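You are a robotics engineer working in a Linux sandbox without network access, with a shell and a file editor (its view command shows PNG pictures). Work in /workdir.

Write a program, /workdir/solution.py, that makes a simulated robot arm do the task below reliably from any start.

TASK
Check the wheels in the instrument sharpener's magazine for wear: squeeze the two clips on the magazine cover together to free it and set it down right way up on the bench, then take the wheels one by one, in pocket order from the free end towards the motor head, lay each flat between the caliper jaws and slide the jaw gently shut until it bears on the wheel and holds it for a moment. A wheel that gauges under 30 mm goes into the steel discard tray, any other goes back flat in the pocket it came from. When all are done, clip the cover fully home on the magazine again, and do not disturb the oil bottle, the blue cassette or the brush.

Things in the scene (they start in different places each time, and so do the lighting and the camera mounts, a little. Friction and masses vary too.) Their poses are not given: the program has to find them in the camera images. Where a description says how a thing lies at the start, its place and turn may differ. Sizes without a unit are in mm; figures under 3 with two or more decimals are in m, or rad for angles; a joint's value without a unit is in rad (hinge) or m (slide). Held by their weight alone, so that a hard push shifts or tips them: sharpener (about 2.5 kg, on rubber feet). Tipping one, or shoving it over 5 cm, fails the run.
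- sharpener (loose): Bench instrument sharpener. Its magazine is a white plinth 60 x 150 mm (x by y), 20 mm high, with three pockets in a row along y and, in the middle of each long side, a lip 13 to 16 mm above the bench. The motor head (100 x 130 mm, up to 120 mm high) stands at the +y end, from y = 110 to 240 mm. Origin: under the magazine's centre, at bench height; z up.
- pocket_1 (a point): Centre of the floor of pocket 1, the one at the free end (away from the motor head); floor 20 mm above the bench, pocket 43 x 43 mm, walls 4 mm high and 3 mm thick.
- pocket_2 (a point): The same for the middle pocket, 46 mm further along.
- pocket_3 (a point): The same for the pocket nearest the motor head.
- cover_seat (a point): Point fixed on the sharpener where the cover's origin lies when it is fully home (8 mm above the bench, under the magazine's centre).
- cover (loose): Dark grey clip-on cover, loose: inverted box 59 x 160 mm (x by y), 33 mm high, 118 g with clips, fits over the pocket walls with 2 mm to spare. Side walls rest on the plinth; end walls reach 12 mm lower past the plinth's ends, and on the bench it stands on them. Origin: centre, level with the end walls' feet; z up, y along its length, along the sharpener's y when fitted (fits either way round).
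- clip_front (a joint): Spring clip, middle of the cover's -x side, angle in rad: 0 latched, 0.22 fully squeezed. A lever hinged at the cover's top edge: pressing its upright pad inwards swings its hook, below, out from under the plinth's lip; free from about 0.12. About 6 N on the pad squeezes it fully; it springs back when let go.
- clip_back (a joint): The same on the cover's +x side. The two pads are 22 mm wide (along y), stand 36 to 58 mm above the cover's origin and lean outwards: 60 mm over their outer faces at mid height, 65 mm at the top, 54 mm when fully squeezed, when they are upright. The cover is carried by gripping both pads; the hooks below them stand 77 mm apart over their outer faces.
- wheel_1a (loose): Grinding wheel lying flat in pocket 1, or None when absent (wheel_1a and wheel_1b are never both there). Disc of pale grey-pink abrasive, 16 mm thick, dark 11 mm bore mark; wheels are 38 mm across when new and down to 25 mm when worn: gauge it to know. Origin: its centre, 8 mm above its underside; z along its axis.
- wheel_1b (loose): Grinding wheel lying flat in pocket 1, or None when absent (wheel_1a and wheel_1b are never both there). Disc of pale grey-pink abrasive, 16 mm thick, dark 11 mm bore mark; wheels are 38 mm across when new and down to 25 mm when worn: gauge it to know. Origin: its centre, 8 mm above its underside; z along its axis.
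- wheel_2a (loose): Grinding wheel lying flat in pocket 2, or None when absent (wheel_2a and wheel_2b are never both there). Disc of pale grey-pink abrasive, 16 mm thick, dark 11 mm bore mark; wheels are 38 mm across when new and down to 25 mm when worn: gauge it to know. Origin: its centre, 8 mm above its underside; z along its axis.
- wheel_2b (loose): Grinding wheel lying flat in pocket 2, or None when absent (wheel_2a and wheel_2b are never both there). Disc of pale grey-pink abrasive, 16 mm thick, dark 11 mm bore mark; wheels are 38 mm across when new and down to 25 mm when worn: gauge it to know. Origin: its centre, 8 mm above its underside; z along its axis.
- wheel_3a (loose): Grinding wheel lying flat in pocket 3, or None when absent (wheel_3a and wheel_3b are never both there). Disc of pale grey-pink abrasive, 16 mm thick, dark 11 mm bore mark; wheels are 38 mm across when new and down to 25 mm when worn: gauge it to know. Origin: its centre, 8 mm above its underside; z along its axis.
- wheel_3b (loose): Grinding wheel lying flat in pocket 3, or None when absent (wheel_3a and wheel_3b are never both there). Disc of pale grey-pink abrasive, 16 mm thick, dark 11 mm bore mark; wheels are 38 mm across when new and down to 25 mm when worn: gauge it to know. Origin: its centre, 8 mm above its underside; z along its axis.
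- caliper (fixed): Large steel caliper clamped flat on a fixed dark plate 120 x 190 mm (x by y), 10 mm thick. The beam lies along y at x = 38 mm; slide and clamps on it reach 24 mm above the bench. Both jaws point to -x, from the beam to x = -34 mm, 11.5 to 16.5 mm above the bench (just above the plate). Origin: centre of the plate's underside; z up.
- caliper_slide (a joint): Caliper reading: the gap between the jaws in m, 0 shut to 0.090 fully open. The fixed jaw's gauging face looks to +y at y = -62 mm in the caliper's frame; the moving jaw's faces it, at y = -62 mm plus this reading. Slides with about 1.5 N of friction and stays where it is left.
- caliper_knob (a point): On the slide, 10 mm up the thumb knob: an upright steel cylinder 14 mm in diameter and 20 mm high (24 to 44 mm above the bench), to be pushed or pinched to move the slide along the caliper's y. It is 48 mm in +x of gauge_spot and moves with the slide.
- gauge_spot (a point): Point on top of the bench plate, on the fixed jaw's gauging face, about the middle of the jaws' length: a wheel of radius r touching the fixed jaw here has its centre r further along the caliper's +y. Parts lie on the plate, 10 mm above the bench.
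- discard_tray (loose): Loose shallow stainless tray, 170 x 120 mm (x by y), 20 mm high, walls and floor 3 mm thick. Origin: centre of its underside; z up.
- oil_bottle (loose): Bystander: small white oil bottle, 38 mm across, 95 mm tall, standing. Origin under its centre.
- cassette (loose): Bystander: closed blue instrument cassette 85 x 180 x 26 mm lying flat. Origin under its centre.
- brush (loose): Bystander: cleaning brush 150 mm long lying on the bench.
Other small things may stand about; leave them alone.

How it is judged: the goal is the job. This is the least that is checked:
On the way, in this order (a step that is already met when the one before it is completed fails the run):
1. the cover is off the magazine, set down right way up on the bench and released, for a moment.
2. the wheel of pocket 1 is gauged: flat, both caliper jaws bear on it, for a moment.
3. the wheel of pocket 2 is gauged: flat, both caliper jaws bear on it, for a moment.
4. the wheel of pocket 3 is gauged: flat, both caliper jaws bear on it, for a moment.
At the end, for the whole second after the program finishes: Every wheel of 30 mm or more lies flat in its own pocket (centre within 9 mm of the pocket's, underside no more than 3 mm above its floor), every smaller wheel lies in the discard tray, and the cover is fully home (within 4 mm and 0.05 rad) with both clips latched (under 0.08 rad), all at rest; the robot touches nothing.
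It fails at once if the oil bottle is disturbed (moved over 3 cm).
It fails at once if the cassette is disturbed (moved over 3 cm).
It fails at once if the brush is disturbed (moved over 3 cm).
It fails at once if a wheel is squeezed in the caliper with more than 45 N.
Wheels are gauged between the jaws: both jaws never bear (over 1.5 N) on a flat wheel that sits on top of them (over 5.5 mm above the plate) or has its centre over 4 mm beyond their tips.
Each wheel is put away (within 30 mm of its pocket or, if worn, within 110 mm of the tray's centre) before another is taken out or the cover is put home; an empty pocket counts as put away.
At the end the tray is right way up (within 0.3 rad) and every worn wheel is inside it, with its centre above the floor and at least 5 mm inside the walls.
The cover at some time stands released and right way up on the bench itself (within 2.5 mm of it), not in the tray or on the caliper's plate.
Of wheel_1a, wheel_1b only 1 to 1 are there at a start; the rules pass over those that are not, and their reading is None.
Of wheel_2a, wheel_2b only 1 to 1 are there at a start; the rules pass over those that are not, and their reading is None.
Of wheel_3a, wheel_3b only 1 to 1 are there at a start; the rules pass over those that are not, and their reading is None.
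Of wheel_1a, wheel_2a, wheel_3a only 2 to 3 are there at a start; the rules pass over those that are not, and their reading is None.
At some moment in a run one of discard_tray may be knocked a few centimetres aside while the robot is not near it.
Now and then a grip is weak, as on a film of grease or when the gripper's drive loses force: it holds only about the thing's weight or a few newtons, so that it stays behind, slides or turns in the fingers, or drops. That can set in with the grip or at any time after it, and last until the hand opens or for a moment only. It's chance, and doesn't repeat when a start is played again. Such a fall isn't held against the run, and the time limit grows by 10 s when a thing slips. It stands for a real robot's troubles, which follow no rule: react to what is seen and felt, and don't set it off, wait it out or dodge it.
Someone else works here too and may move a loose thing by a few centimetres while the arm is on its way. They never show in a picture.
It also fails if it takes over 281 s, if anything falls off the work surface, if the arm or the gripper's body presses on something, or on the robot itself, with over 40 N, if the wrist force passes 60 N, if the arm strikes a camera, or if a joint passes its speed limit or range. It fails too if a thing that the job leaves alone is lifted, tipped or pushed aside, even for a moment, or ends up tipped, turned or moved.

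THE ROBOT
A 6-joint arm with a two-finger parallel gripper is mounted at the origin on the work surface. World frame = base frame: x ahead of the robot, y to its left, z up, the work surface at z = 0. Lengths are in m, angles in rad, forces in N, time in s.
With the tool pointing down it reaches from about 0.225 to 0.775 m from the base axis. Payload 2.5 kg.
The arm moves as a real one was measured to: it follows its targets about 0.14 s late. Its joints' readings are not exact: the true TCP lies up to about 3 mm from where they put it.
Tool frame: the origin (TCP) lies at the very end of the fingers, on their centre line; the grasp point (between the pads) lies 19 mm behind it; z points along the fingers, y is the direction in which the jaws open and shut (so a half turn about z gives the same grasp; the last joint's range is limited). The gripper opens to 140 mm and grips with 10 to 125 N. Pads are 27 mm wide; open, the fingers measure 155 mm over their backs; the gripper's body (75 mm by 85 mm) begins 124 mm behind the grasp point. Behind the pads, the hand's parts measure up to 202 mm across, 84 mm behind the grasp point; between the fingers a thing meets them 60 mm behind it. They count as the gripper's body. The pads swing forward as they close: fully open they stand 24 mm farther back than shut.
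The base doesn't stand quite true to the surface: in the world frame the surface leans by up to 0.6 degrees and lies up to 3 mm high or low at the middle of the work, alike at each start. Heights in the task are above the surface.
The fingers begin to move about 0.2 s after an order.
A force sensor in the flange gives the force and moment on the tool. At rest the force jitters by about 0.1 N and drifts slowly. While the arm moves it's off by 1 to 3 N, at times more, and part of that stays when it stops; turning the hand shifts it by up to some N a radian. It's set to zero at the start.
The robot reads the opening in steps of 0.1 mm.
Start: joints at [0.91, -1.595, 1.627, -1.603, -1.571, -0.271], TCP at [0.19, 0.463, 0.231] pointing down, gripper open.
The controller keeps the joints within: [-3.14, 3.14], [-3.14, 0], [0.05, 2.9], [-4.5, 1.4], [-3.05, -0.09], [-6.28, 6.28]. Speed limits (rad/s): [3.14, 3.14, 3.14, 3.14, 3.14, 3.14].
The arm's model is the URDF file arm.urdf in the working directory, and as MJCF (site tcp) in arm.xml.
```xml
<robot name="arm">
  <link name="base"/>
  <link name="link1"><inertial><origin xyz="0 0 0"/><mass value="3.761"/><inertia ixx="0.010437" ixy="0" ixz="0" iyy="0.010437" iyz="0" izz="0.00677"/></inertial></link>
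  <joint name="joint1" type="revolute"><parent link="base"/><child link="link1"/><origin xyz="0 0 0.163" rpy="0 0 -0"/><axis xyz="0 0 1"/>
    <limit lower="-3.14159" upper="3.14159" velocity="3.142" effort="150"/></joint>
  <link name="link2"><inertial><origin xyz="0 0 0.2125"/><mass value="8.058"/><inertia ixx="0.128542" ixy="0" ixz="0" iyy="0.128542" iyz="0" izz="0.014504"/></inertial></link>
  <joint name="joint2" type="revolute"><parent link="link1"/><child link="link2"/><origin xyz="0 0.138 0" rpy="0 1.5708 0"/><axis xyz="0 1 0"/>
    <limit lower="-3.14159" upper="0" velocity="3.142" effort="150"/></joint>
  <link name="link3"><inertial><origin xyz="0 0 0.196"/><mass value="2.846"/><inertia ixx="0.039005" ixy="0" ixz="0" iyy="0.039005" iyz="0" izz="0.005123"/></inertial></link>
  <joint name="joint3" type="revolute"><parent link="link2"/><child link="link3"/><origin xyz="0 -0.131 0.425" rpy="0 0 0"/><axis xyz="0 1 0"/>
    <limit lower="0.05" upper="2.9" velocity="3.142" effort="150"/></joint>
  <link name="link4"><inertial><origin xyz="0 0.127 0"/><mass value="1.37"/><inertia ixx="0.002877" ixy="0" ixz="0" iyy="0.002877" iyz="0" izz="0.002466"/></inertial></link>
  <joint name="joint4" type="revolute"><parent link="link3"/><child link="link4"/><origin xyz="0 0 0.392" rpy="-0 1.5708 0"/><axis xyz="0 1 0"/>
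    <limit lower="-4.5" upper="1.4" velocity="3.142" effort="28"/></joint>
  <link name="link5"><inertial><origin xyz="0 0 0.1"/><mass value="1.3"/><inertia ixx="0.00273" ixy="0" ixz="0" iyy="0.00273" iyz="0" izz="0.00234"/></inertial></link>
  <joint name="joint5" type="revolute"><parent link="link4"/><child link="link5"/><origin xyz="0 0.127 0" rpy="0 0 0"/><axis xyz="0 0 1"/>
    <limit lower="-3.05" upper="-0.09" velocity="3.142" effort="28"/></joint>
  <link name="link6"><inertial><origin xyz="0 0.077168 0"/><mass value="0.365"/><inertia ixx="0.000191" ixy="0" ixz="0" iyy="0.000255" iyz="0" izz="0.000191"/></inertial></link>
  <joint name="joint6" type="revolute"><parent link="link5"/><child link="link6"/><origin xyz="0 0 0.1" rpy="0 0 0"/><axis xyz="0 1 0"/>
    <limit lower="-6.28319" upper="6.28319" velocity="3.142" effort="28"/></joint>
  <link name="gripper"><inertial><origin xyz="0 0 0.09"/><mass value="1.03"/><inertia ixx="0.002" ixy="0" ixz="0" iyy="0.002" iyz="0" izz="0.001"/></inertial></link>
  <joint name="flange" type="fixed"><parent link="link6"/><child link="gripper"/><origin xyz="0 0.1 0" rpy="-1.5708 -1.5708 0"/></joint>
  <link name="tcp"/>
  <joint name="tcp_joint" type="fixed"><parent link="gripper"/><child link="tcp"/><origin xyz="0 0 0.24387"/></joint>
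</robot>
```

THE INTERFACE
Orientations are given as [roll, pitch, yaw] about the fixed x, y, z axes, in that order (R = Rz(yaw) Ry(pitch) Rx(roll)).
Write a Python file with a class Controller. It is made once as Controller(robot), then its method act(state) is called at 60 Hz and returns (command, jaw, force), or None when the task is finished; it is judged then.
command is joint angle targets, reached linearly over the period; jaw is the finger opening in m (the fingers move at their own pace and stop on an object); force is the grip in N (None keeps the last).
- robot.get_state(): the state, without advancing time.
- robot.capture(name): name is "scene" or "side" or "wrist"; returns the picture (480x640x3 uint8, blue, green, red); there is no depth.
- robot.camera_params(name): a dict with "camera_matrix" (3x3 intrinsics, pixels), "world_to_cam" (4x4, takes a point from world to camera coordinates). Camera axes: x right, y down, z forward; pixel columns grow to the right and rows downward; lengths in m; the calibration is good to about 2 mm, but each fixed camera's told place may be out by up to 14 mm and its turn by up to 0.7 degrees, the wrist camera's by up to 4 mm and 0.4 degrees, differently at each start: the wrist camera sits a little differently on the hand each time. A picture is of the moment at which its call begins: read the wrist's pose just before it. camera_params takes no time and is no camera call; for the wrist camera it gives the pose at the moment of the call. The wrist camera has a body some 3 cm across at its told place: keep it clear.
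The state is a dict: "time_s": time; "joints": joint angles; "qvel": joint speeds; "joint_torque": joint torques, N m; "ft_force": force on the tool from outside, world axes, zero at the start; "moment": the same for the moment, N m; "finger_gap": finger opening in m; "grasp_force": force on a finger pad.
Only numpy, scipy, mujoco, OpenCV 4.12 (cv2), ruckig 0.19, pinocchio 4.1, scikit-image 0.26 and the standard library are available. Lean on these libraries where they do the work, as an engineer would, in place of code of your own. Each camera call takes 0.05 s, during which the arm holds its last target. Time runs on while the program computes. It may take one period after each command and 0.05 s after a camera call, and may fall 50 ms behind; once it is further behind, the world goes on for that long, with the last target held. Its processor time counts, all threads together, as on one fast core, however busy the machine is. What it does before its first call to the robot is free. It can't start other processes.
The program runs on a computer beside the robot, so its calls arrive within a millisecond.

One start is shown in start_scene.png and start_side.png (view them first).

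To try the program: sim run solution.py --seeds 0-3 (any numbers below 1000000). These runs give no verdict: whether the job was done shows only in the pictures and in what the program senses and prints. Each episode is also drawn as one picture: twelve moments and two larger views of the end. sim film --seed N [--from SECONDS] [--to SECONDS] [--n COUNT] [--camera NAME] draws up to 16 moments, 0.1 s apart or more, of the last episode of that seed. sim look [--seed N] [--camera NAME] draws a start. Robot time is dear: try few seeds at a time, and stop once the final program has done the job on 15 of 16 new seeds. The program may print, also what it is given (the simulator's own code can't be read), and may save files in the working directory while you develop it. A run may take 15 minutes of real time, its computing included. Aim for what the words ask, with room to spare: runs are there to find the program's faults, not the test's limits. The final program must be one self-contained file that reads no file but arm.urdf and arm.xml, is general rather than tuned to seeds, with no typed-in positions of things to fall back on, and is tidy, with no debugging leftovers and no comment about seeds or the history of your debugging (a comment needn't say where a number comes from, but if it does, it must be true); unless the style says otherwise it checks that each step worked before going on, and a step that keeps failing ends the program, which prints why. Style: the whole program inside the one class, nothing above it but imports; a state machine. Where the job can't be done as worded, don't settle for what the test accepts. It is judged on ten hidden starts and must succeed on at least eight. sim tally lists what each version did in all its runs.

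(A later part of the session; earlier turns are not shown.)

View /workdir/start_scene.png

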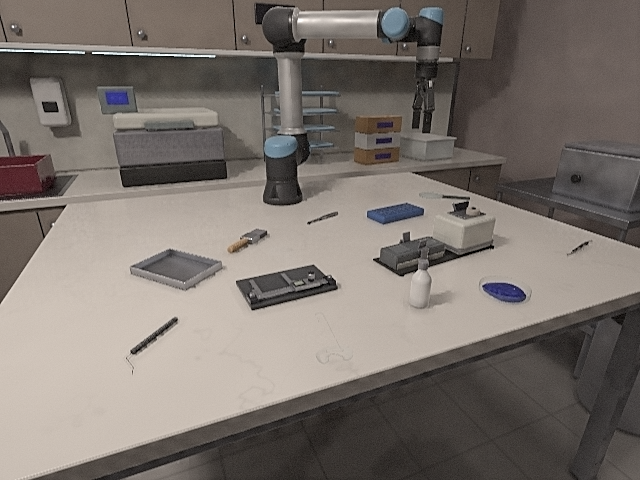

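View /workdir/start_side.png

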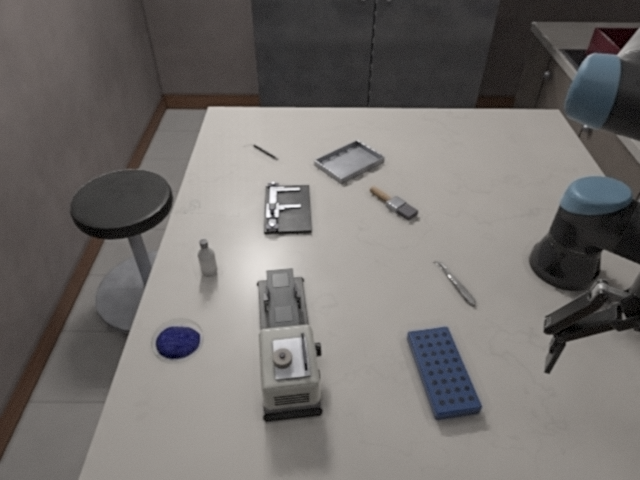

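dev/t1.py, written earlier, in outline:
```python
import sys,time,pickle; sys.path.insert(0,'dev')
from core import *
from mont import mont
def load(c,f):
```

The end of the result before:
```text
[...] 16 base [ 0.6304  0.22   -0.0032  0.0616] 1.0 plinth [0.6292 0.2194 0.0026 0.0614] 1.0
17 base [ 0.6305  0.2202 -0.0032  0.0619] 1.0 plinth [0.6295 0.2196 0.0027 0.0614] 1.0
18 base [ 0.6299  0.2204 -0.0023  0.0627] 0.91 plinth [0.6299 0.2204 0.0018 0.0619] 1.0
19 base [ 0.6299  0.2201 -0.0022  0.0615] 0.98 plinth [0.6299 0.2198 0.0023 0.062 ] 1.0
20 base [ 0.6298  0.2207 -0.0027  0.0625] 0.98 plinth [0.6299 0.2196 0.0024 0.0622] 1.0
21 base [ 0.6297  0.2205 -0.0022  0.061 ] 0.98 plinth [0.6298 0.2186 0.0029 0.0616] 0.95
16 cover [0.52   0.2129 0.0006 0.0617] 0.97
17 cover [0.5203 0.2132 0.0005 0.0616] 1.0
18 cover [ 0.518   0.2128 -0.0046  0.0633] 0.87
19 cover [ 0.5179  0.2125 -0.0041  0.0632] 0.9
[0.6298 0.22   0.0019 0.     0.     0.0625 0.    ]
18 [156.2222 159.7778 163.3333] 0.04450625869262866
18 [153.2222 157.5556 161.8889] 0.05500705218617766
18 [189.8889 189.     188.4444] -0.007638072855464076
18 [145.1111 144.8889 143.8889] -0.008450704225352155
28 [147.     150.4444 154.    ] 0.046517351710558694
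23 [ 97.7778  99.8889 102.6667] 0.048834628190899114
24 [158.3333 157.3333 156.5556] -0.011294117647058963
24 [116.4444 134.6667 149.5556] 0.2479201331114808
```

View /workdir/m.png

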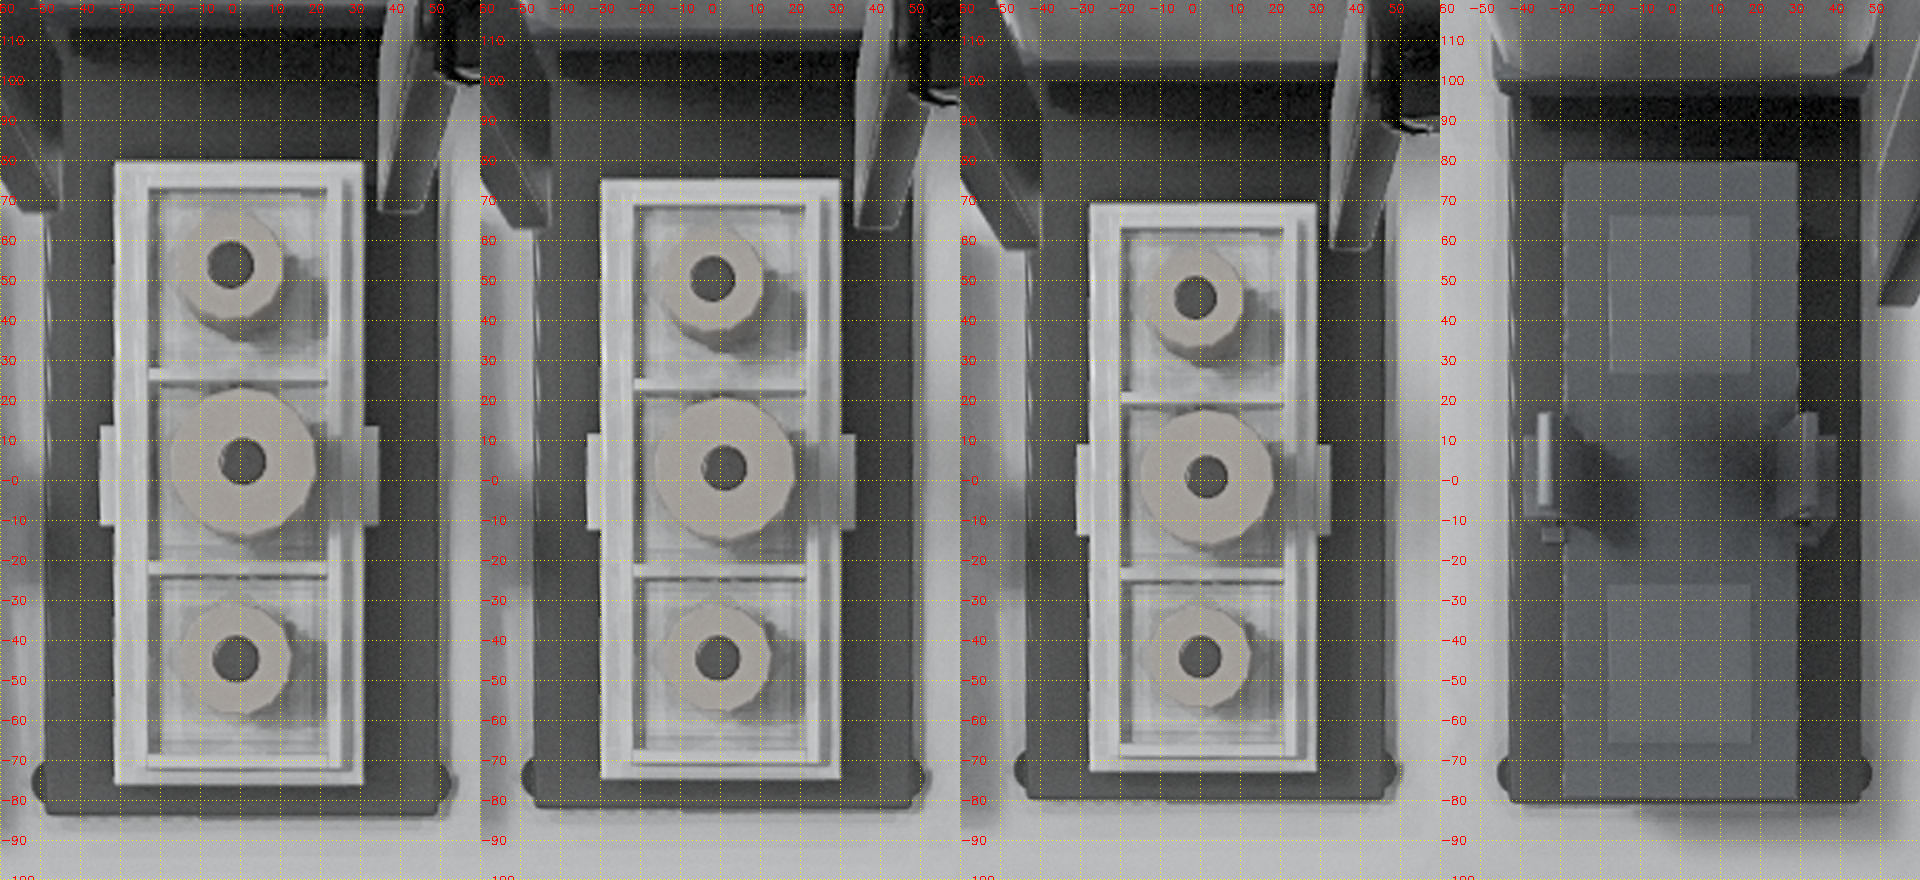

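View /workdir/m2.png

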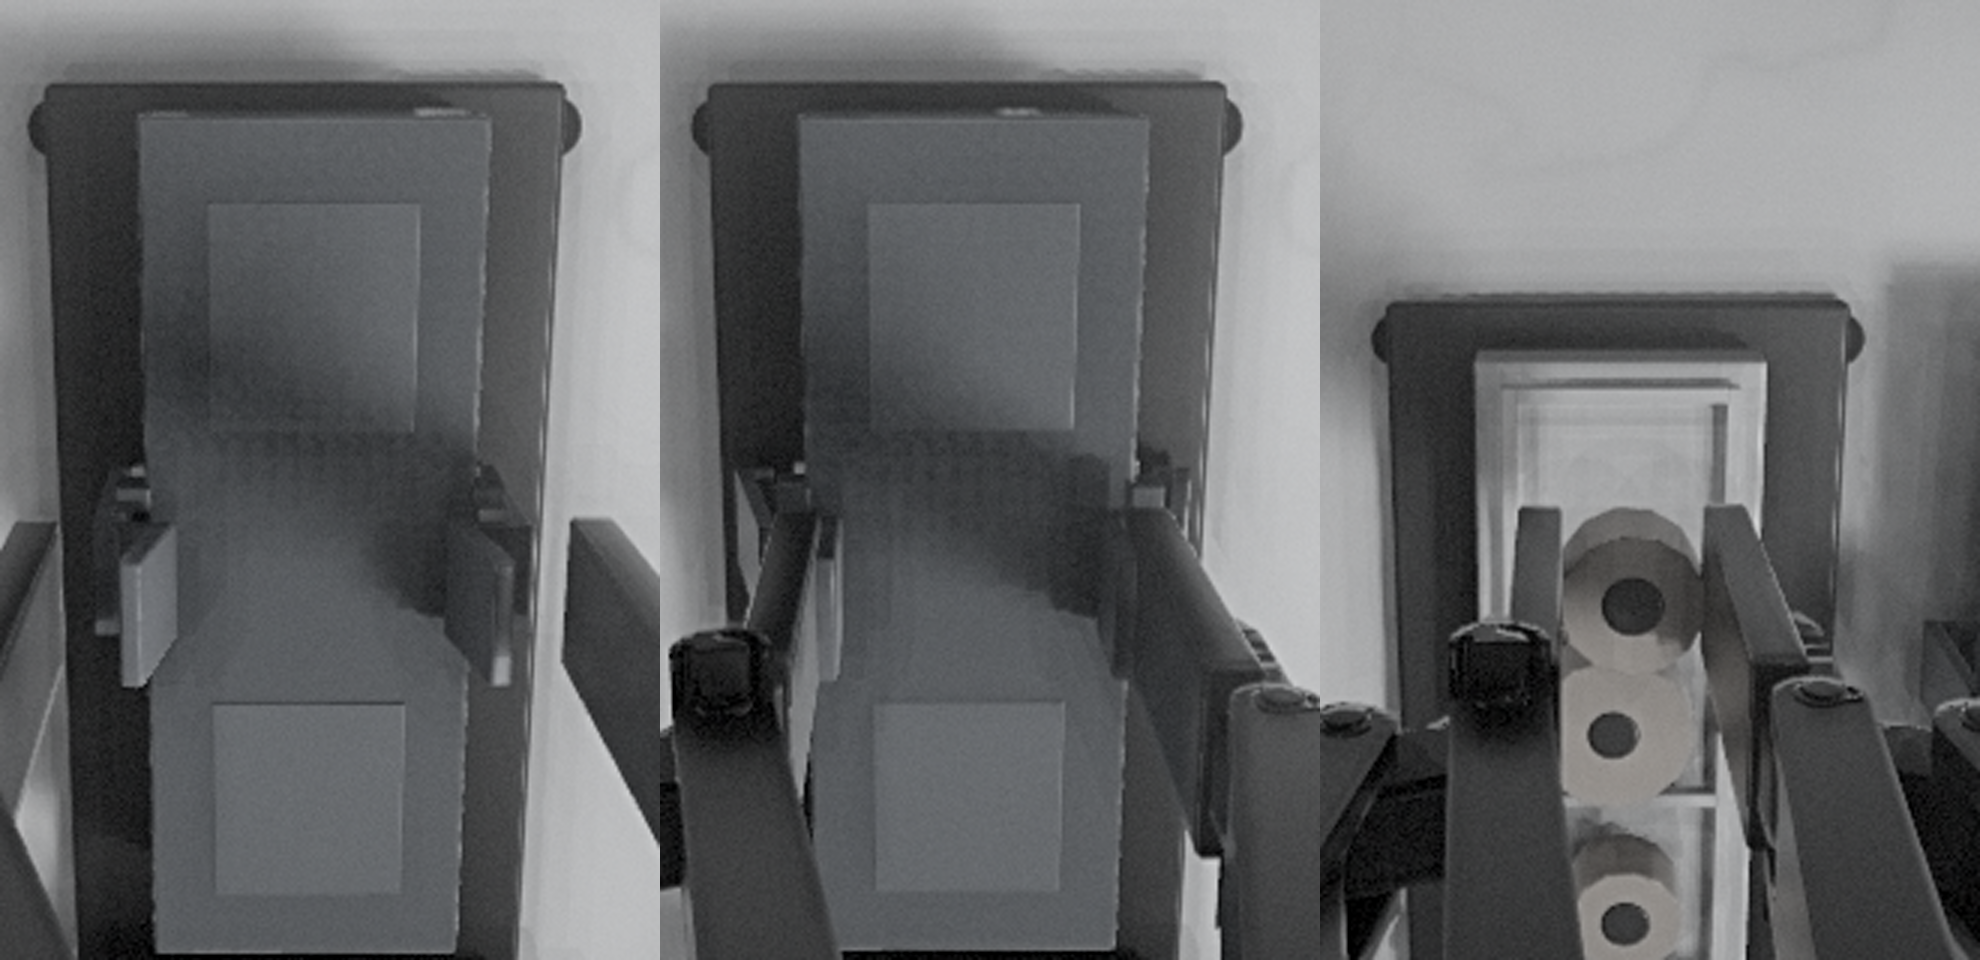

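```bash
cd /workdir; cat > dev/t4.py <<'E'
import sys; sys.path.insert(0,'dev')
from t1 import *
cv2.setNumThreads(1)
for gam in (1,1.5,2.2):
  print('GAMMA',gam)
  c=Controller(); c.mount=np.zeros(6); c.build_models(); V=load(c,'data/e0.pkl'); M=c.models
  for v in V: v.grey=cv2.GaussianBlur((cv2.cvtColor(v.image,6).astype(np.float32)/160)**gam*160,(0,0),.7)
  g=np.array([0.5197,-0.1383,-0.0029,0,0,0.051,0.0]); c.mount=np.array([ 0.0037,-0.0036,-0.0008,-0.001,0.0001,0.0027])
  r=c.fit(M['frame'],V[1:6],g,[.01,.01,.004,.006,.006,.05,0],calibrate=True); cal=r.pose; c.mount=r.mount; print(cal,c.mount,np.median(abs(r.res)))
  dz=.0099-c.place(cal,[-.02,.04,.01])[2]; c.mount[:3]+=V[3].camera[2,:3]*dz; cal[2]+=dz; print(dz)
  S=[.01,.01,.004,0,0,.05,0]
  for i,s in ((5,.03),(7,.03),(28,.052),(29,.025)):
    q=c.fit(M['caliper'],[V[i]],cal+[0,0,0,0,0,0,s],S[:6]+[.004]); print(i,q.pose,round(q.quality,2))
  g=np.array([0.6298,0.2193,-0.001,0,0,0.062,0])
  pl=c.box(-30,30,-75,75,20,-1,foot=8); pl=pl[np.abs(pl[:,1])>.02]
  cov=np.vstack([M['cover'],c.box(-18,18,26,66,33.5,0),c.box(-18,18,-66,-26,33.5,0)])
  for i in (10,11,12,15,17,18,19,20,21):
    q=c.fit(M['base'],[V[i]],g,S); print(i,'base',q.pose[[0,1,2,5]],round(q.quality,2),end=' ')
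    if i>14: q=c.fit(pl,[V[i]],g,S); print('plinth',q.pose[[0,1,2,5]],round(q.quality,2))
    else: q=c.fit(cov,[V[i]],g+[0,0,.008,0,0,0,0],S); print('cover',q.pose[[0,1,2,5]],round(q.quality,2))
  L=pickle.load(open('data/e0.pkl','rb'))
  for i in (13,14,15):
    t=L[i]['T'][:3,3]; q=c.fit(cov,[V[i]],np.array([*t-[0,0,.04],0,0,.062,0]),[.002,.005,.003,.05,0,.01,0]); print(i,'hand',q.pose[:3]-t,q.pose[3:6],round(q.quality,2))
  for i in (16,17):
    q=c.fit(cov,[V[i]],np.array([.52,.212,0,0,0,.062,0]),S); print(i,'cover',q.pose[[0,1,2,5]],round(q.quality,2))
  bore=c.circle(5.5,16,1,20,grows=True)
  for y in (-.045,0,.046):
    q=c.fit(bore,[V[i] for i in (15,17,18,19,20)],np.r_[c.place(g,[0,y,.02]),0,0,0,0],[.004,.004,.01,0,0,0,.001]); print('bore',q.pose,q.quality)
  q=c.fit(bore,[V[i] for i in (26,27,28)],np.r_[c.place(cal,[-.01,-.038,.01]),0,0,0,0],[.004,.004,.01,0,0,0,.001]); print('bore',q.pose,q.quality)
E
python3 dev/t4.py
```

```text
GAMMA 1
[ 0.5197 -0.1383 -0.0029 -0.0011  0.0009  0.051   0.    ] [ 0.0038 -0.0037 -0.0008 -0.001   0.0001  0.0027] 0.11829008192871646
0.002818143798891828
5 [ 0.5197 -0.1383 -0.0001 -0.0011  0.0009  0.0508  0.03  ] 1.0
7 [ 0.5188 -0.1381  0.0006 -0.0011  0.0009  0.051   0.03  ] 0.95
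28 [ 0.5191 -0.1382  0.0007 -0.0011  0.0009  0.0508  0.0523] 1.0
29 [ 0.5189 -0.1381  0.0005 -0.0011  0.0009  0.0514  0.0261] 0.91
10 base [ 0.6299  0.2203 -0.0026  0.0636] 1.0 cover [0.6297 0.2205 0.0085 0.0613] 0.98
11 base [ 0.6299  0.2202 -0.0025  0.0618] 1.0 cover [0.6297 0.2204 0.009  0.0622] 0.95
12 base [ 0.6297  0.22   -0.0025  0.0621] 1.0 cover [0.6295 0.2203 0.0089 0.062 ] 0.97
15 base [ 0.6305  0.2202 -0.0033  0.0625] 1.0 plinth [0.6291 0.2202 0.0036 0.0617] 1.0
17 base [ 0.6305  0.2202 -0.0032  0.0619] 1.0 plinth [0.6291 0.2201 0.0037 0.0613] 1.0
18 base [ 0.6299  0.2204 -0.0023  0.0627] 0.91 plinth [0.6299 0.2204 0.0018 0.0619] 1.0
19 base [ 0.6299  0.2201 -0.0022  0.0615] 0.98 plinth [0.6298 0.2203 0.0015 0.0631] 1.0
20 base [ 0.6298  0.2207 -0.0027  0.0625] 0.98 plinth [0.6299 0.2194 0.0026 0.0624] 1.0
21 base [ 0.6297  0.2205 -0.0022  0.061 ] 0.98 plinth [0.6297 0.2193 0.0023 0.0622] 1.0
13 hand [-0.0005  0.002  -0.0406] [0.0071 0.     0.0612] 0.92
14 hand [-0.0004  0.002  -0.0407] [0.0059 0.     0.0611] 0.94
15 hand [-0.0001  0.0013 -0.0399] [0.0027 0.     0.0605] 0.85
16 cover [0.5198 0.2137 0.     0.0624] 0.85
17 cover [0.5201 0.2136 0.0002 0.0623] 0.92
bore [ 0.6326  0.1757  0.0216  0.      0.      0.     -0.0002] 1.0
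bore [ 0.6315  0.2208  0.0217  0.      0.      0.     -0.0003] 1.0
bore [ 0.6257  0.2657  0.021   0.      0.      0.     -0.0002] 1.0
bore [ 0.5115 -0.1735  0.0116  0.      0.      0.     -0.0002] 1.0
GAMMA 1.5
[ 0.5197 -0.1383 -0.0028 -0.0014  0.0007  0.0509  0.    ] [ 0.0037 -0.0037 -0.0008 -0.001   0.0001  0.0028] 0.10763531323975464
0.002783646543421738
5 [ 0.5197 -0.1383 -0.0001 -0.0014  0.0007  0.0506  0.03  ] 1.0
7 [ 0.5188 -0.1381  0.0007 -0.0014  0.0007  0.0511  0.03  ] 0.95
28 [ 0.5191 -0.1382  0.0008 -0.0014  0.0007  0.0508  0.0523] 1.0
29 [ 0.5189 -0.1381  0.0005 -0.0014  0.0007  0.0513  0.0261] 0.91
10 base [ 0.6299  0.2203 -0.0026  0.0634] 1.0 cover [0.6297 0.2205 0.0084 0.0612] 0.98
11 base [ 0.6299  0.2201 -0.0024  0.0618] 1.0 cover [0.6297 0.2204 0.0089 0.0622] 0.94
12 base [ 0.6297  0.2199 -0.0024  0.0622] 1.0 cover [0.6295 0.2203 0.0088 0.0618] 0.96
15 base [ 0.6305  0.2202 -0.0032  0.0623] 1.0 plinth [ 0.6354  0.2213 -0.0114  0.0618] 0.98
17 base [ 0.6304  0.2202 -0.003   0.0616] 1.0 plinth [0.6292 0.2202 0.0031 0.0618] 1.0
18 base [ 0.63    0.2196 -0.0023  0.0621] 0.87 plinth [0.6298 0.2204 0.0015 0.0619] 1.0
19 base [ 0.6299  0.2201 -0.0021  0.0615] 0.98 plinth [0.6298 0.2205 0.0012 0.0628] 1.0
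20 base [ 0.6299  0.2206 -0.0025  0.0623] 0.98 plinth [0.6299 0.2195 0.0024 0.062 ] 1.0
21 base [ 0.6297  0.2205 -0.0022  0.061 ] 0.98 plinth [0.6297 0.2194 0.0021 0.0619] 1.0
13 hand [-0.0005  0.002  -0.0408] [0.0078 0.     0.061 ] 0.92
14 hand [-0.0004  0.002  -0.0408] [0.0071 0.     0.0608] 0.94
15 hand [-0.0001  0.0013 -0.0397] [0.0042 0.     0.0602] 0.8
16 cover [0.5198 0.2136 0.0003 0.0622] 0.82
17 cover [0.5202 0.2135 0.0002 0.0623] 0.92
bore [ 0.6326  0.1757  0.0215  0.      0.      0.     -0.0002] 1.0
bore [ 0.6315  0.2208  0.0216  0.      0.      0.     -0.0002] 1.0
bore [ 0.6257  0.2658  0.0209  0.      0.      0.     -0.0002] 1.0
bore [ 0.5115 -0.1735  0.0115  0.      0.      0.     -0.0001] 1.0
GAMMA 2.2
[ 0.5197 -0.1383 -0.0028 -0.0015  0.001   0.0509  0.    ] [ 0.0037 -0.0037 -0.0007 -0.001   0.0001  0.0028] 0.09949748953302623
0.0027178717459630727
5 [ 0.5197 -0.1383 -0.0002 -0.0015  0.001   0.0505  0.03  ] 1.0
7 [ 0.5188 -0.1381  0.0007 -0.0015  0.001   0.0515  0.03  ] 0.98
28 [ 0.5191 -0.1382  0.0008 -0.0015  0.001   0.0506  0.0523] 1.0
29 [ 0.5188 -0.1381  0.0005 -0.0015  0.001   0.0513  0.0261] 0.91
10 base [ 0.6299  0.2202 -0.0025  0.0631] 0.99 cover [0.6296 0.2205 0.0081 0.0612] 0.98
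11 base [ 0.6299  0.2201 -0.0023  0.0619] 1.0 cover [0.6297 0.2204 0.0087 0.0622] 0.92
12 base [ 0.6298  0.2198 -0.0023  0.062 ] 1.0 cover [0.6295 0.2203 0.0087 0.0615] 0.93
15 base [ 0.6304  0.2201 -0.003   0.0619] 0.97 plinth [ 0.6355  0.2214 -0.0121  0.0619] 0.98
17 base [ 0.6304  0.2201 -0.0028  0.0609] 1.0 plinth [0.6294 0.2203 0.0023 0.0616] 1.0
18 base [ 0.63    0.2196 -0.0022  0.0621] 0.87 plinth [0.6298 0.2204 0.001  0.062 ] 1.0
19 base [ 0.6299  0.2201 -0.0021  0.0615] 0.98 plinth [0.6298 0.2206 0.0008 0.0625] 1.0
20 base [ 0.6299  0.2204 -0.0022  0.0619] 1.0 plinth [0.6299 0.2196 0.002  0.0619] 1.0
21 base [ 0.6297  0.2204 -0.0023  0.0611] 0.98 plinth [0.6297 0.2194 0.0019 0.0617] 1.0
13 hand [-0.0005  0.002  -0.0408] [0.0075 0.     0.0608] 0.91
14 hand [-0.0004  0.0021 -0.0409] [0.0075 0.     0.0606] 0.93
15 hand [-0.0001  0.0012 -0.0397] [0.0039 0.     0.0602] 0.82
16 cover [0.5198 0.2136 0.0003 0.0621] 0.87
17 cover [0.5202 0.2135 0.0002 0.062 ] 0.92
bore [ 0.6326  0.1757  0.0214  0.      0.      0.     -0.0002] 1.0
bore [ 0.6314  0.2208  0.0215  0.      0.      0.     -0.0002] 1.0
bore [ 0.6257  0.2658  0.0207  0.      0.      0.     -0.0001] 1.0
bore [ 0.5115 -0.1735  0.0114  0.      0.      0.     -0.0001] 1.0
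```

```bash
cd /workdir; cat > dev/t5.py <<'E'
import sys; sys.path.insert(0,'dev')
from t1 import *
c=Controller(); c.mount=np.array([ 0.0038,-0.0044,-0.0035,-0.001,0.0001,0.0027]); c.build_models(); V=load(c,'data/e0.pkl'); L=pickle.load(open('data/e0.pkl','rb'))
bore=c.circle(5.3,16,1,20,grows=True)
for i in range(21,27):
    V[i].clear[:]=1; t=L[i]['T'][:3,3]
    q=c.fit(bore,[V[i]],np.r_[t-[0,0,.009],0,0,0,0],[.004,.004,0,0,0,0,.001]); print(i,t,q.pose[:3]-t,q.pose[6],q.quality, L[i]['st']['finger_gap'])
L=pickle.load(open('data/l0.pkl','rb'))
for t,st,tcp,tg,j in [l for l in L if l[0]=='lay'][0:90:4]: print('%.2f'%st['time_s'],tcp*1000,(tg[:3]-tcp)*1000,st['ft_force'],'%.1f %.1f %.1f'%(j*1000,st['finger_gap']*1000,st['grasp_force']))
E
python3 dev/t5.py
```

```text
21 [0.6329 0.1727 0.0295] [-0.0005  0.0017 -0.009 ] 3.930747548554365e-05 1.0 0.055044
22 [0.6329 0.1728 0.0296] [-0.0003  0.0016 -0.009 ] 3.6580600516056226e-05 1.0 0.024156
23 [0.6328 0.1727 0.0694] [-0.0003  0.0016 -0.009 ] 5.4091564075338916e-05 1.0 0.024156
24 [ 0.5117 -0.1766  0.0648] [-0.0002  0.0016 -0.009 ] 5.457689246223648e-05 1.0 0.024156
25 [ 0.5118 -0.1768  0.0206] [-0.0003  0.0017 -0.009 ] 4.388173246371541e-05 1.0 0.024156
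26 [ 0.5117 -0.1767  0.0205] [-0.0002  0.0017 -0.009 ] 5.9491865157487985e-05 1.0 0.032208
63.07 [ 511.6808 -176.7122   22.7637] [ 0.0005 -0.0181  0.0173] [-9.8253  8.6408  0.1986] 0.0 24.2 15.0
63.13 [ 511.6877 -176.7513   22.7749] [-0.0064  0.021  -0.2485] [-9.783   8.7587  0.0094] 0.0 24.2 15.0
63.20 [ 511.6927 -176.7226   22.7026] [-0.0114 -0.0077 -0.5096] [-9.6448  8.7225  0.335 ] 0.0 24.2 15.0
63.27 [ 511.6846 -176.7518   22.4801] [-0.0033  0.0215 -0.6205] [-9.7906  8.7107  0.0901] 0.0 24.2 15.0
63.33 [ 511.7017 -176.7506   22.1995] [-0.0204  0.0203 -0.6732] [-9.6977  8.5985  0.1439] 0.0 24.2 15.0
63.40 [ 511.6834 -176.7339   21.855 ] [-0.0021  0.0036 -0.662 ] [-9.9801  8.7149  0.0731] 0.0 24.2 15.0
63.47 [ 511.68   -176.7215   21.5342] [ 0.0013 -0.0088 -0.6745] [-10.2064   8.7864  -0.19  ] 0.0 24.2 15.0
63.53 [ 511.6732 -176.7373   21.206 ] [ 0.008   0.007  -0.6797] [-9.8634  8.7273 -0.0622] 0.0 24.2 15.0
63.60 [ 511.6992 -176.7318   20.8801] [-0.018   0.0015 -0.6871] [-10.2445   8.9876   0.2805] 0.0 24.2 15.0
63.67 [ 511.6876 -176.7093   20.541 ] [-0.0063 -0.021  -0.6813] [-10.9542   9.3656   4.1611] 0.0 24.2 15.3
63.73 [ 511.8165 -176.7764   20.4961] [-0.1352  0.0461  0.0163] [-11.4341   9.7399   7.1732] 0.0 24.2 15.5
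63.80 [ 511.818  -176.8372   20.5596] [-0.1367  0.1069 -0.0471] [-10.2941   9.0557   3.204 ] 0.0 24.2 15.2
63.87 [ 511.8044 -176.7884   20.5712] [-0.1231  0.0581 -0.0588] [-9.8916  8.8343  1.69  ] 0.0 24.2 15.1
63.93 [ 511.756  -176.8166   20.5863] [-0.0747  0.0863 -0.0739] [-9.6757  8.9939  1.161 ] 0.0 24.2 15.1
64.00 [ 511.7634 -176.7939   20.5871] [-0.0821  0.0636 -0.0747] [-9.5306  8.7629  1.2842] 0.0 24.2 15.1
64.07 [ 511.7975 -176.8138   20.6247] [-0.1162  0.0835 -0.1123] [-9.7381  8.7074  1.2754] 0.0 24.2 15.1
64.13 [ 511.7677 -176.7468   20.5619] [-0.0864  0.0165 -0.0494] [-9.5751  8.7336  1.3333] 0.0 24.2 15.1
64.20 [ 511.7348 -176.78     20.5657] [-0.0535  0.0497 -0.0533] [-9.7535  8.6998  1.3791] 0.0 24.2 15.1
64.27 [ 511.7667 -176.776    20.593 ] [-0.0854  0.0457 -0.0806] [-9.7489  8.743   1.3623] 0.0 24.2 15.1
64.33 [ 511.7741 -176.7905   20.6065] [-0.0928  0.0602 -0.094 ] [-9.7899  8.5695  1.2552] 0.0 24.2 15.1
64.45 [ 511.7643 -176.8197   20.6076] [-0.083   0.0894 -0.0952] [-9.6162  8.7142  1.2488] 32.2 24.2 15.1
64.52 [ 511.7817 -176.8236   20.6058] [-0.1004  0.0933 -0.0934] [-9.7135  8.911   1.2666] 32.2 24.2 15.1
64.58 [ 511.7592 -176.7688   20.58  ] [-0.078   0.0385 -0.0675] [-9.653   8.9648  1.2524] 32.2 24.2 15.1
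```

```bash
cd /workdir; cat > dev/t6.py <<'E'
import sys; sys.path.insert(0,'dev')
from t1 import *
cv2.setNumThreads(1)
out=[]
for k in range(4):
    c=Controller(); c.mount=np.zeros(6); c.build_models(); V=load(c,f'data/s{k}.pkl')[:3]
    G=c.grid((.55,0),(.3,.55),.003); near=np.full(G.shape[:2],np.inf); occ=np.ones(G.shape[:2]); pic=np.zeros(G.shape[:2]); col=occ*0
    for v in V:
        lg=cv2.GaussianBlur(np.log(v.image.astype(np.float32)+20),(0,0),1.0)
        e=np.hypot(*np.gradient(lg,axis=(0,1))).max(axis=2)
        e=cv2.dilate(e,np.ones((3,3)))
        top,clear=c.rectify(v,e,G,0); d=np.where(clear,np.linalg.norm(G-v.camera[:2,3],axis=2),np.inf); m=d<near; near[m]=d[m]; occ[m]=top[m]; pic[m]=c.rectify(v,v.grey,G,0)[0][m]
    im=np.dstack([pic]*3).clip(0,255).astype(np.uint8); im[occ>.014]=(0,255,255); im[occ>.022]=(0,140,255); im[occ>.04]=(0,0,255)
    out.append(cv2.resize(np.hstack([np.dstack([pic]*3).clip(0,255).astype(np.uint8),im]),None,fx=2,fy=2))
    tray=np.vstack([c.box(-85,85,-60,60,20,1,foot=0,step=.006),c.box(-82,82,-57,57,20,0,step=.012)])
    F=c.search(tray,V,(.55,0),(.25,.5),0,np.arange(0,np.pi,.05),count=8)
    print([(round(float(s),2),p[[0,1,5]].round(2).tolist(),round(float(c.fit(tray,V,p,[.01,.01,.002,0,0,.05,0]).quality),2)) for s,p in F])
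cv2.imwrite('m.png',np.vstack(out))
E
python3 dev/t6.py
```

View /workdir/m.png

```text
[(0.57, [0.55, -0.2, 1.75], 0.42), (0.57, [0.55, -0.18, 1.75], 0.46), (0.54, [0.55, -0.16, 1.75], 0.39), (0.51, [0.46, -0.45, 2.25], 0.66), (0.48, [0.55, -0.21, 1.75], 0.28), (0.44, [0.47, -0.46, 2.25], 0.46), (0.43, [0.54, -0.14, 1.75], 0.36), (0.41, [0.54, -0.12, 1.75], 0.3)]
[(0.6, [0.52, -0.14, 1.6], 0.38), (0.59, [0.52, -0.11, 1.6], 0.42), (0.57, [0.52, -0.12, 1.6], 0.47), (0.48, [0.45, -0.44, 1.75], 0.76), (0.48, [0.52, -0.16, 1.65], 0.36), (0.43, [0.35, 0.31, 1.45], 0.26), (0.42, [0.63, 0.22, 1.6], 0.26), (0.42, [0.35, 0.32, 1.45], 0.29)]
[(0.6, [0.44, -0.4, 0.5], 0.76), (0.57, [0.51, -0.03, 1.65], 0.49), (0.56, [0.51, -0.04, 1.7], 0.62), (0.56, [0.51, -0.06, 1.65], 0.52), (0.49, [0.51, -0.05, 1.65], 0.49), (0.46, [0.45, -0.4, 0.5], 0.62), (0.46, [0.51, -0.08, 1.65], 0.48), (0.45, [0.42, -0.41, 0.45], 0.63)]
[(0.55, [0.45, -0.04, 1.75], 0.54), (0.54, [0.45, -0.06, 1.75], 0.39), (0.52, [0.44, -0.02, 1.75], 0.36), (0.52, [0.54, -0.34, 0.05], 0.63), (0.52, [0.54, -0.36, 0.05], 0.55), (0.46, [0.45, -0.07, 1.75], 0.34), (0.43, [0.54, -0.33, 0.05], 0.35), (0.41, [0.35, 0.29, 1.25], 0.29)]
```

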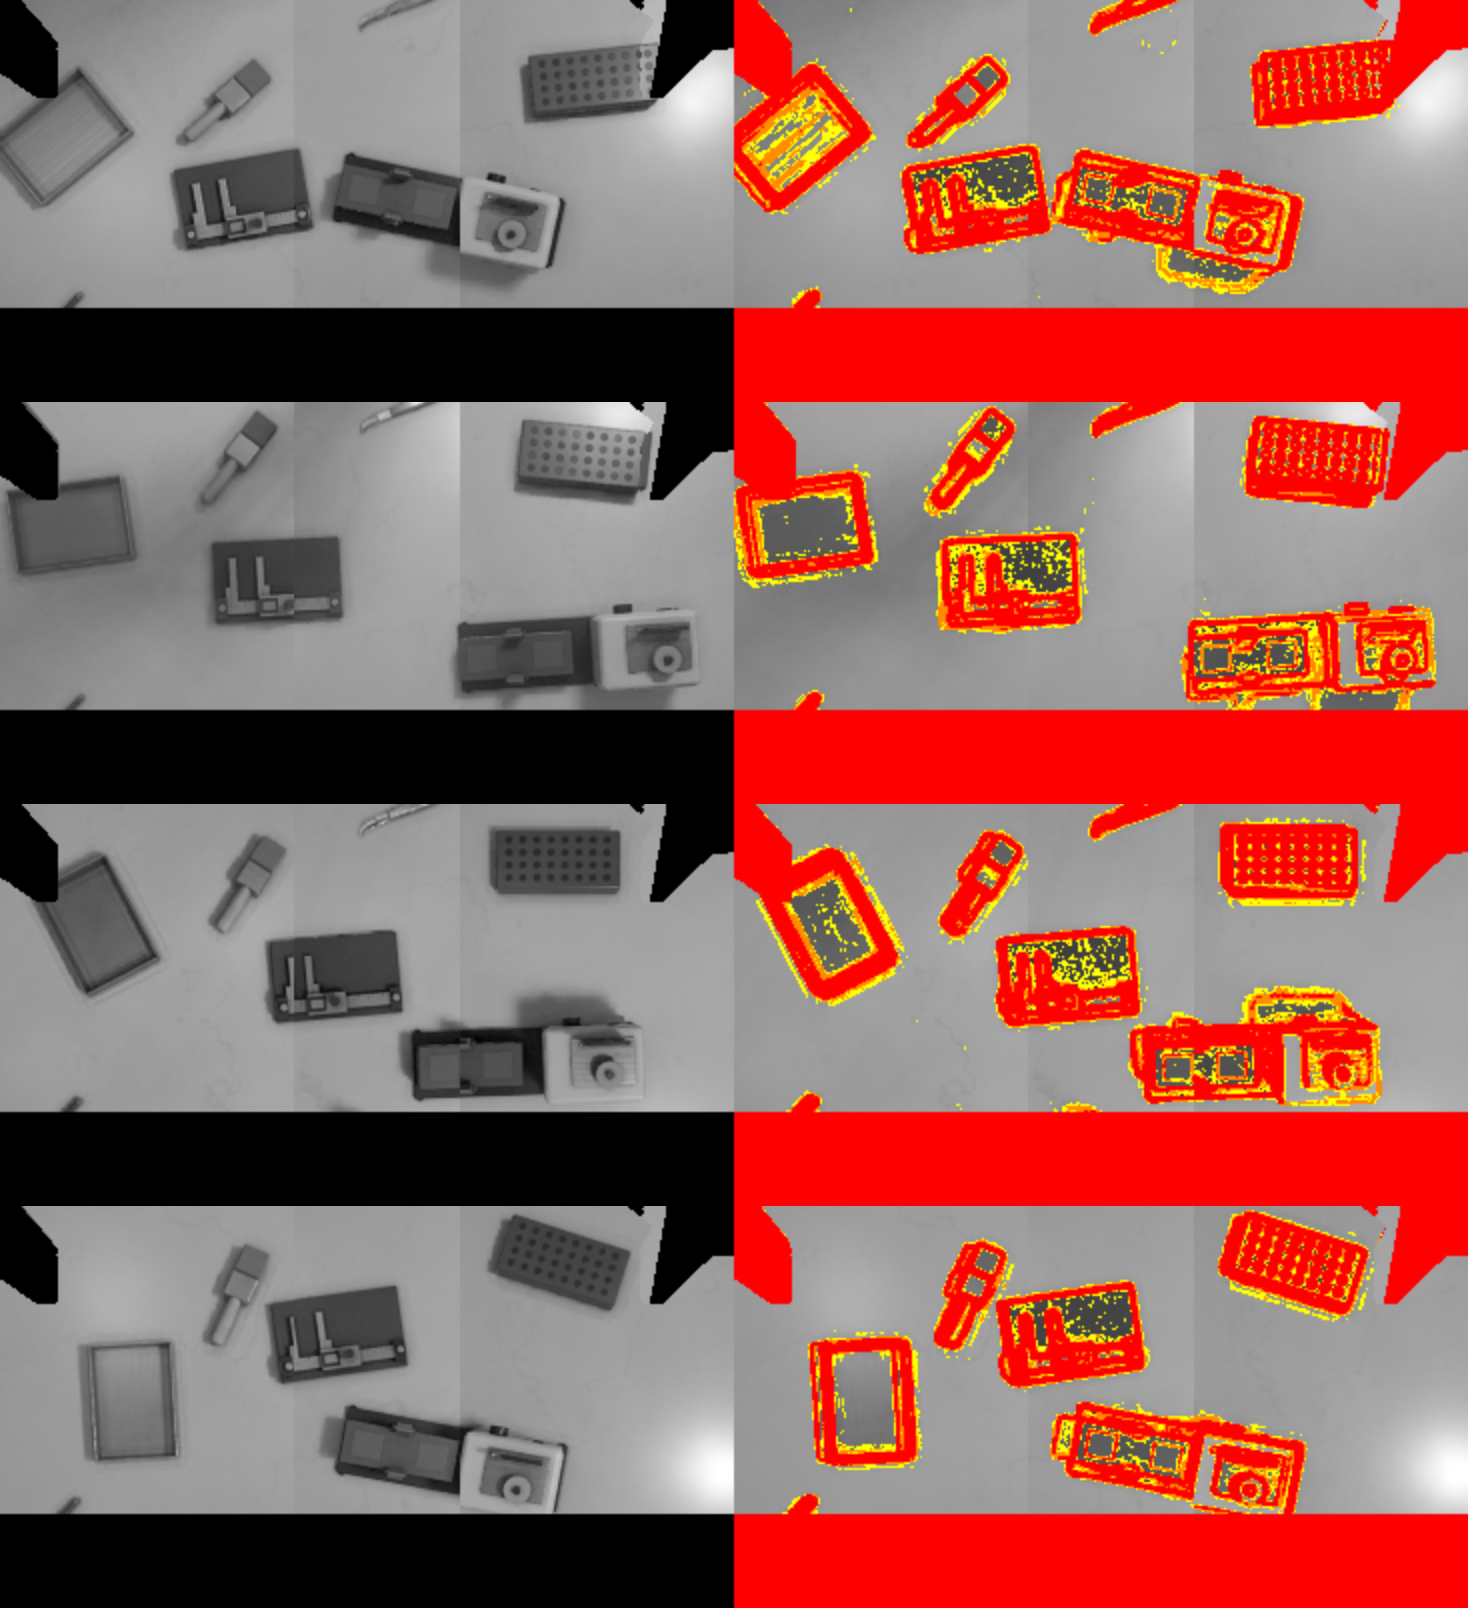

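```bash
cd /workdir; cat > solution.py <<'E'
import itertools
from collections import Counter
from types import SimpleNamespace

import cv2
import mujoco
import numpy as np
import ruckig
from scipy import ndimage
from scipy.optimize import least_squares
from scipy.spatial.transform import Rotation


class Controller:
    """Gauges the sharpener's three wheels in the caliper and sorts them.

    A state machine: each state is a generator that yields once per control period and returns the
    next state's name. A state whose check fails raises a Setback naming the state to recover in.

    Things are located by fitting edge models to wrist pictures. A thing's pose is
    [x, y, z, roll, pitch, yaw, slide], the last being the caliper's reading; a wheel's origin is the
    centre of its underside. A hand pose is [x, y, z, roll, pitch, yaw], with zero angles pointing
    straight down. Edge models and boxes are written in mm, everything else is in m, rad, N and s.
    """

    PERIOD = 1 / 60
    MAX_SETBACKS = 4
    SURVEY = ((0.54, 0.30, 0.36), (0.56, 0.0, 0.36), (0.52, -0.33, 0.36))
    MAP_CENTRE, MAP_HALF, MAP_CELL = (0.5, 0.0), (0.36, 0.66), 0.003
    UNKNOWN_HEIGHT = 0.10
    ACROSS, ALONG = -np.pi / 2, -np.pi  # turns of the hand that make it close along a thing's x or y
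    FLAT = (0.01, 0.01, 0.0005, 0, 0, 0.05, 0)  # spread of a pose on a support of known height

    WORN_BELOW = 0.030
    WHEEL_HEIGHT, WHEEL_HANG = 0.016, 0.0065  # a hang is how far a thing reaches below the fingertips
    PAD_GIVE = 0.0018  # the finger gap reads this much less than the width of what is gripped
    POCKETS, POCKET_FLOOR, POCKET_HALF = (-0.046, 0.0, 0.046), 0.020, 0.0215
    SEAT, COVER_HANG, COVER_OPENING = 0.008, 0.0395, 0.085
    PLATE, GAUGE_X, FIXED_FACE, JAWS_OPEN = 0.010, -0.010, -0.062, 0.052
    KNOB_X, KNOB_SHUT_Y, KNOB_Z, KNOB_OPENING, KNOB_PLAY = 0.038, -0.022, 0.031, 0.024, 0.005
    TRAY_FLOOR = 0.003

    class Setback(Exception):
        """A step did not work: args are the reason and the state to go on in."""

    def __init__(self, robot):
        cv2.setNumThreads(1)
        self.robot = robot
        self.arm = mujoco.MjModel.from_xml_path("arm.xml")
        self.arm_data = mujoco.MjData(self.arm)
        self.planner = ruckig.Ruckig(6)
        self.models = self.build_models()
        self.mount = np.zeros(6)  # correction to the wrist camera's told pose
        self.caliper = self.sharpener = self.cover = self.tray = self.wheel = None
        self.edges = self.clutter = None
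        self.index = 0  # pocket of the wheel being dealt with
        self.diameter = None
        self.readings = {}
        self.put_away = set()
        self.load = self.lost_at = None
        self.hang = 0.0

        self.sense(robot.get_state())
        self.joints = np.array(self.state["joints"])
        self.target = self.hand_pose(self.joints)
        self.jaw, self.grip = self.state["finger_gap"], 20.0
        self.steps = self.machine()

    def act(self, state):
        self.sense(state)
        try:
            next(self.steps)
        except StopIteration:
            return None
        self.solve_joints()
        return self.joints, self.jaw, self.grip

    def machine(self):
        state, setbacks = "survey", Counter()
        while state != "done":
            try:
                state = yield from getattr(self, state)()
            except self.Setback as setback:
                reason, following = setback.args
                print(f"{self.state['time_s']:.1f} s, {state}: {reason}")
                setbacks[state, self.index] += 1
                if setbacks[state, self.index] > self.MAX_SETBACKS:
                    print(f"giving up: {state} keeps failing ({reason})")
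                    return
                state = following
        print(f"{self.state['time_s']:.1f} s: job done")

    def check(self, good, reason, state):
        if not good:
            raise self.Setback(reason, state)

    # ---------------------------------------------------------------- states: getting ready

    def survey(self):
        """Find the caliper, sharpener and tray from above, and map whatever else is on the bench."""
        views = []
        for point in self.SURVEY:
            yield from self.move(np.r_[point, 0, 0, 0])
            yield from self.settle()
            views.append(self.look())
        found = []
        for name, symmetry in (("frame", 1), ("sharpener", 1), ("tray", 2)):
            model = self.models[name]
            guesses = self.search(model, views, self.MAP_CENTRE, np.subtract(self.MAP_HALF, 0.08), 0.0,
                                  np.arange(0, 2 * np.pi / symmetry, 0.05), avoid=found)
            best = self.best_fit(model, views, guesses, (0.01, 0.01, 0.003, 0, 0, 0.05, 0))
            self.check(best.quality > 0.4, f"no {name} in sight", "survey")
            found.append(best.pose)
        self.caliper, self.sharpener, self.tray = found
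        self.cover = self.shifted(self.sharpener, (0, 0, self.SEAT))
        self.map_bench(views)
        return "calibrate"

    def calibrate(self):
        """Correct the camera's mount by viewing the fixed caliper from three sides and touching its plate."""
        views = []
        for turn, point in ((0, (-0.04, 0, 0.15)), (0, (-0.05, 0, 0.07)),
                            (self.ACROSS, (0, 0.055, 0.07)), (self.ALONG, (0.05, 0, 0.07))):
            yield from self.travel(self.over(self.caliper, point, turn), jaw=0.0)
            views.append(self.look())
        fit = self.fit(self.models["frame"], views, self.caliper, (0.01, 0.01, 0.004, 0.006, 0.006, 0.05, 0),
                       reaches=(14, 6, 3, 2), with_mount=True)
        self.check(fit.quality > 0.7, "the views of the caliper do not agree", "calibrate")
        self.caliper, self.mount = fit.pose, fit.mount
        self.check(self.read_caliper(views[-1]), "cannot read the caliper", "calibrate")

        spot = self.over(self.caliper, (-0.035, 0.07, self.PLATE), self.ALONG)
        yield from self.travel(self.raised(spot, 0.010))
        touched = yield from self.touch(self.raised(spot, -0.008), 0.008)
        self.check(touched, "did not feel the caliper's plate", "calibrate")
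        error = self.tcp[2] - spot[2]
        self.mount[:3] += error * views[-1].camera[2, :3]
        self.caliper[2] += error
        self.sharpener = self.on_bench(self.sharpener, self.sharpener[5])
        self.cover = self.shifted(self.sharpener, (0, 0, self.SEAT))
        self.tray = self.on_bench(self.tray, self.tray[5])
        return "open_caliper"

    def open_caliper(self):
        yield from self.straddle_knob("open_caliper")
        yield from self.open_jaws("open_caliper")
        return "grip_cover"

    # ---------------------------------------------------------------- states: the cover

    def grip_cover(self):
        """Squeeze the clips, wherever the cover is, and lift it."""
        for _ in range(3):
            yield from self.travel(self.over(self.cover, (0, 0.012, 0.07), self.ACROSS), jaw=self.COVER_OPENING)
            fit = self.track(self.models["cover"], self.look(), self.cover, (0.01, 0.01, 0.002, 0, 0, 0.05, 0))
            self.check(fit.quality > 0.55, "the cover is not where it was", "find_cover")
            moved = np.linalg.norm(fit.pose[:2] - self.cover[:2])
            self.cover = fit.pose
            if moved < 0.008:
                break
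        if not self.readings and self.cover_is_home(0.008):
            self.sharpener = self.shifted(self.cover, (0, 0, -self.SEAT))

        yield from self.move(self.over(self.cover, (0, 0, 0.057), self.ACROSS))
        yield from self.settle()
        blocked = yield from self.touch(self.over(self.cover, (0, 0, self.COVER_HANG - 0.001), self.ACROSS), 0.02, 7)
        self.check(not blocked, "the fingers met something beside the clips", "find_cover")
        self.grip = 30.0
        rise = self.raised(self.target, 0.001) - self.target  # the pads swing forward as they close
        for self.jaw in np.linspace(0.068, 0.044, 30):
            self.target = self.target + rise / 30
            yield
        yield from self.wait(0.4)
        if not self.clips_squeezed():
            yield from self.release(self.COVER_OPENING)
            raise self.Setback("the clips are not squeezed", "grip_cover")

        self.load, self.hang, grasp = "cover", self.COVER_HANG, self.target.copy()
        if (yield from self.touch(self.raised(grasp, 0.014), 0.02, 9)):
            yield from self.move(grasp, 0.02)
            yield from self.release(self.COVER_OPENING)
            raise self.Setback("the cover does not come free", "grip_cover")
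        return "fit_cover" if len(self.put_away) == len(self.POCKETS) else "park_cover"

    def park_cover(self):
        """Stand the cover on a free patch of the bench."""
        spot = self.free_spot()
        self.check(spot is not None, "no free place for the cover", "park_cover")
        yield from self.travel(self.over(spot, (0, 0, self.hang + 0.02), self.ACROSS))
        held = self.cover_in_hand(self.look())
        goal = self.carrying(held.pose, spot) if held.quality > 0.5 else self.over(spot, (0, 0, self.hang), self.ACROSS)
        yield from self.move(self.raised(goal, 0.008))
        yield from self.settle()
        yield from self.touch(self.raised(goal, -0.008), 0.01)
        self.cover = spot
        yield from self.release(self.COVER_OPENING)

        yield from self.travel(self.over(spot, (0, 0.012, 0.07), self.ACROSS))
        fit = self.track(self.models["cover"], self.look(), spot, (0.01, 0.01, 0.003, 0.02, 0.02, 0.05, 0))
        standing = abs(fit.pose[2] - spot[2]) < 0.004 and np.abs(fit.pose[3:5] - spot[3:5]).max() < 0.05
        self.check(fit.quality > 0.55 and standing, "the cover does not stand on the bench", "find_cover")
        self.cover = self.on_bench(fit.pose, fit.pose[5])
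        return self.next_job()

    def fit_cover(self):
        """Lower the cover over the pockets until it rests on the plinth, then let the clips go."""
        yield from self.travel(self.over(self.sharpener, (0, 0, self.hang + 0.048), self.ACROSS))
        view = self.look()
        base = self.track(self.models["base"], view, self.sharpener)
        if base.quality > 0.7 and np.linalg.norm(base.pose[:2] - self.sharpener[:2]) > 0.002:
            self.sharpener = base.pose
            raise self.Setback("the sharpener has moved", "fit_cover")
        held = self.cover_in_hand(view)
        self.check(held.quality > 0.5 and np.abs(held.pose[3:5]).max() < 0.1 and self.clips_squeezed(),
                   "the cover has slipped in the fingers", "park_cover")
        seat = self.shifted(self.sharpener, (0, 0, self.SEAT))
        goal = self.carrying(held.pose, seat)
        yield from self.move(self.raised(goal, 0.034))
        yield from self.move(self.raised(goal, 0.019), 0.05)
        yield from self.settle()
        yield from self.touch(self.raised(goal, -0.004), 0.01, 6)
        held = self.cover_in_hand(self.look())
        self.check(self.tcp[2] - goal[2] < 0.002 or (held.quality > 0.5 and held.pose[2] - seat[2] < 0.002),
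                   "the cover catches on the magazine", "fit_cover")
        self.cover = seat
        yield from self.release(0.072)
        return "check_cover"

    def check_cover(self):
        """Latched clips stand fully out, so both press on fingers that just touch their tips."""
        yield from self.move(self.over(self.cover, (0, 0, 0.045), self.ACROSS))
        self.jaw = 0.0615
        yield from self.wait(0.6)
        springs = self.state["grasp_force"]
        yield from self.release(self.COVER_OPENING)
        yield from self.travel(self.over(self.cover, (0, 0.012, 0.07), self.ACROSS))
        fit = self.track(self.models["cover"], self.look(), self.cover, (0.01, 0.01, 0.003, 0.02, 0.02, 0.05, 0))
        self.check(fit.quality > 0.55, "the cover is not on the magazine", "find_cover")
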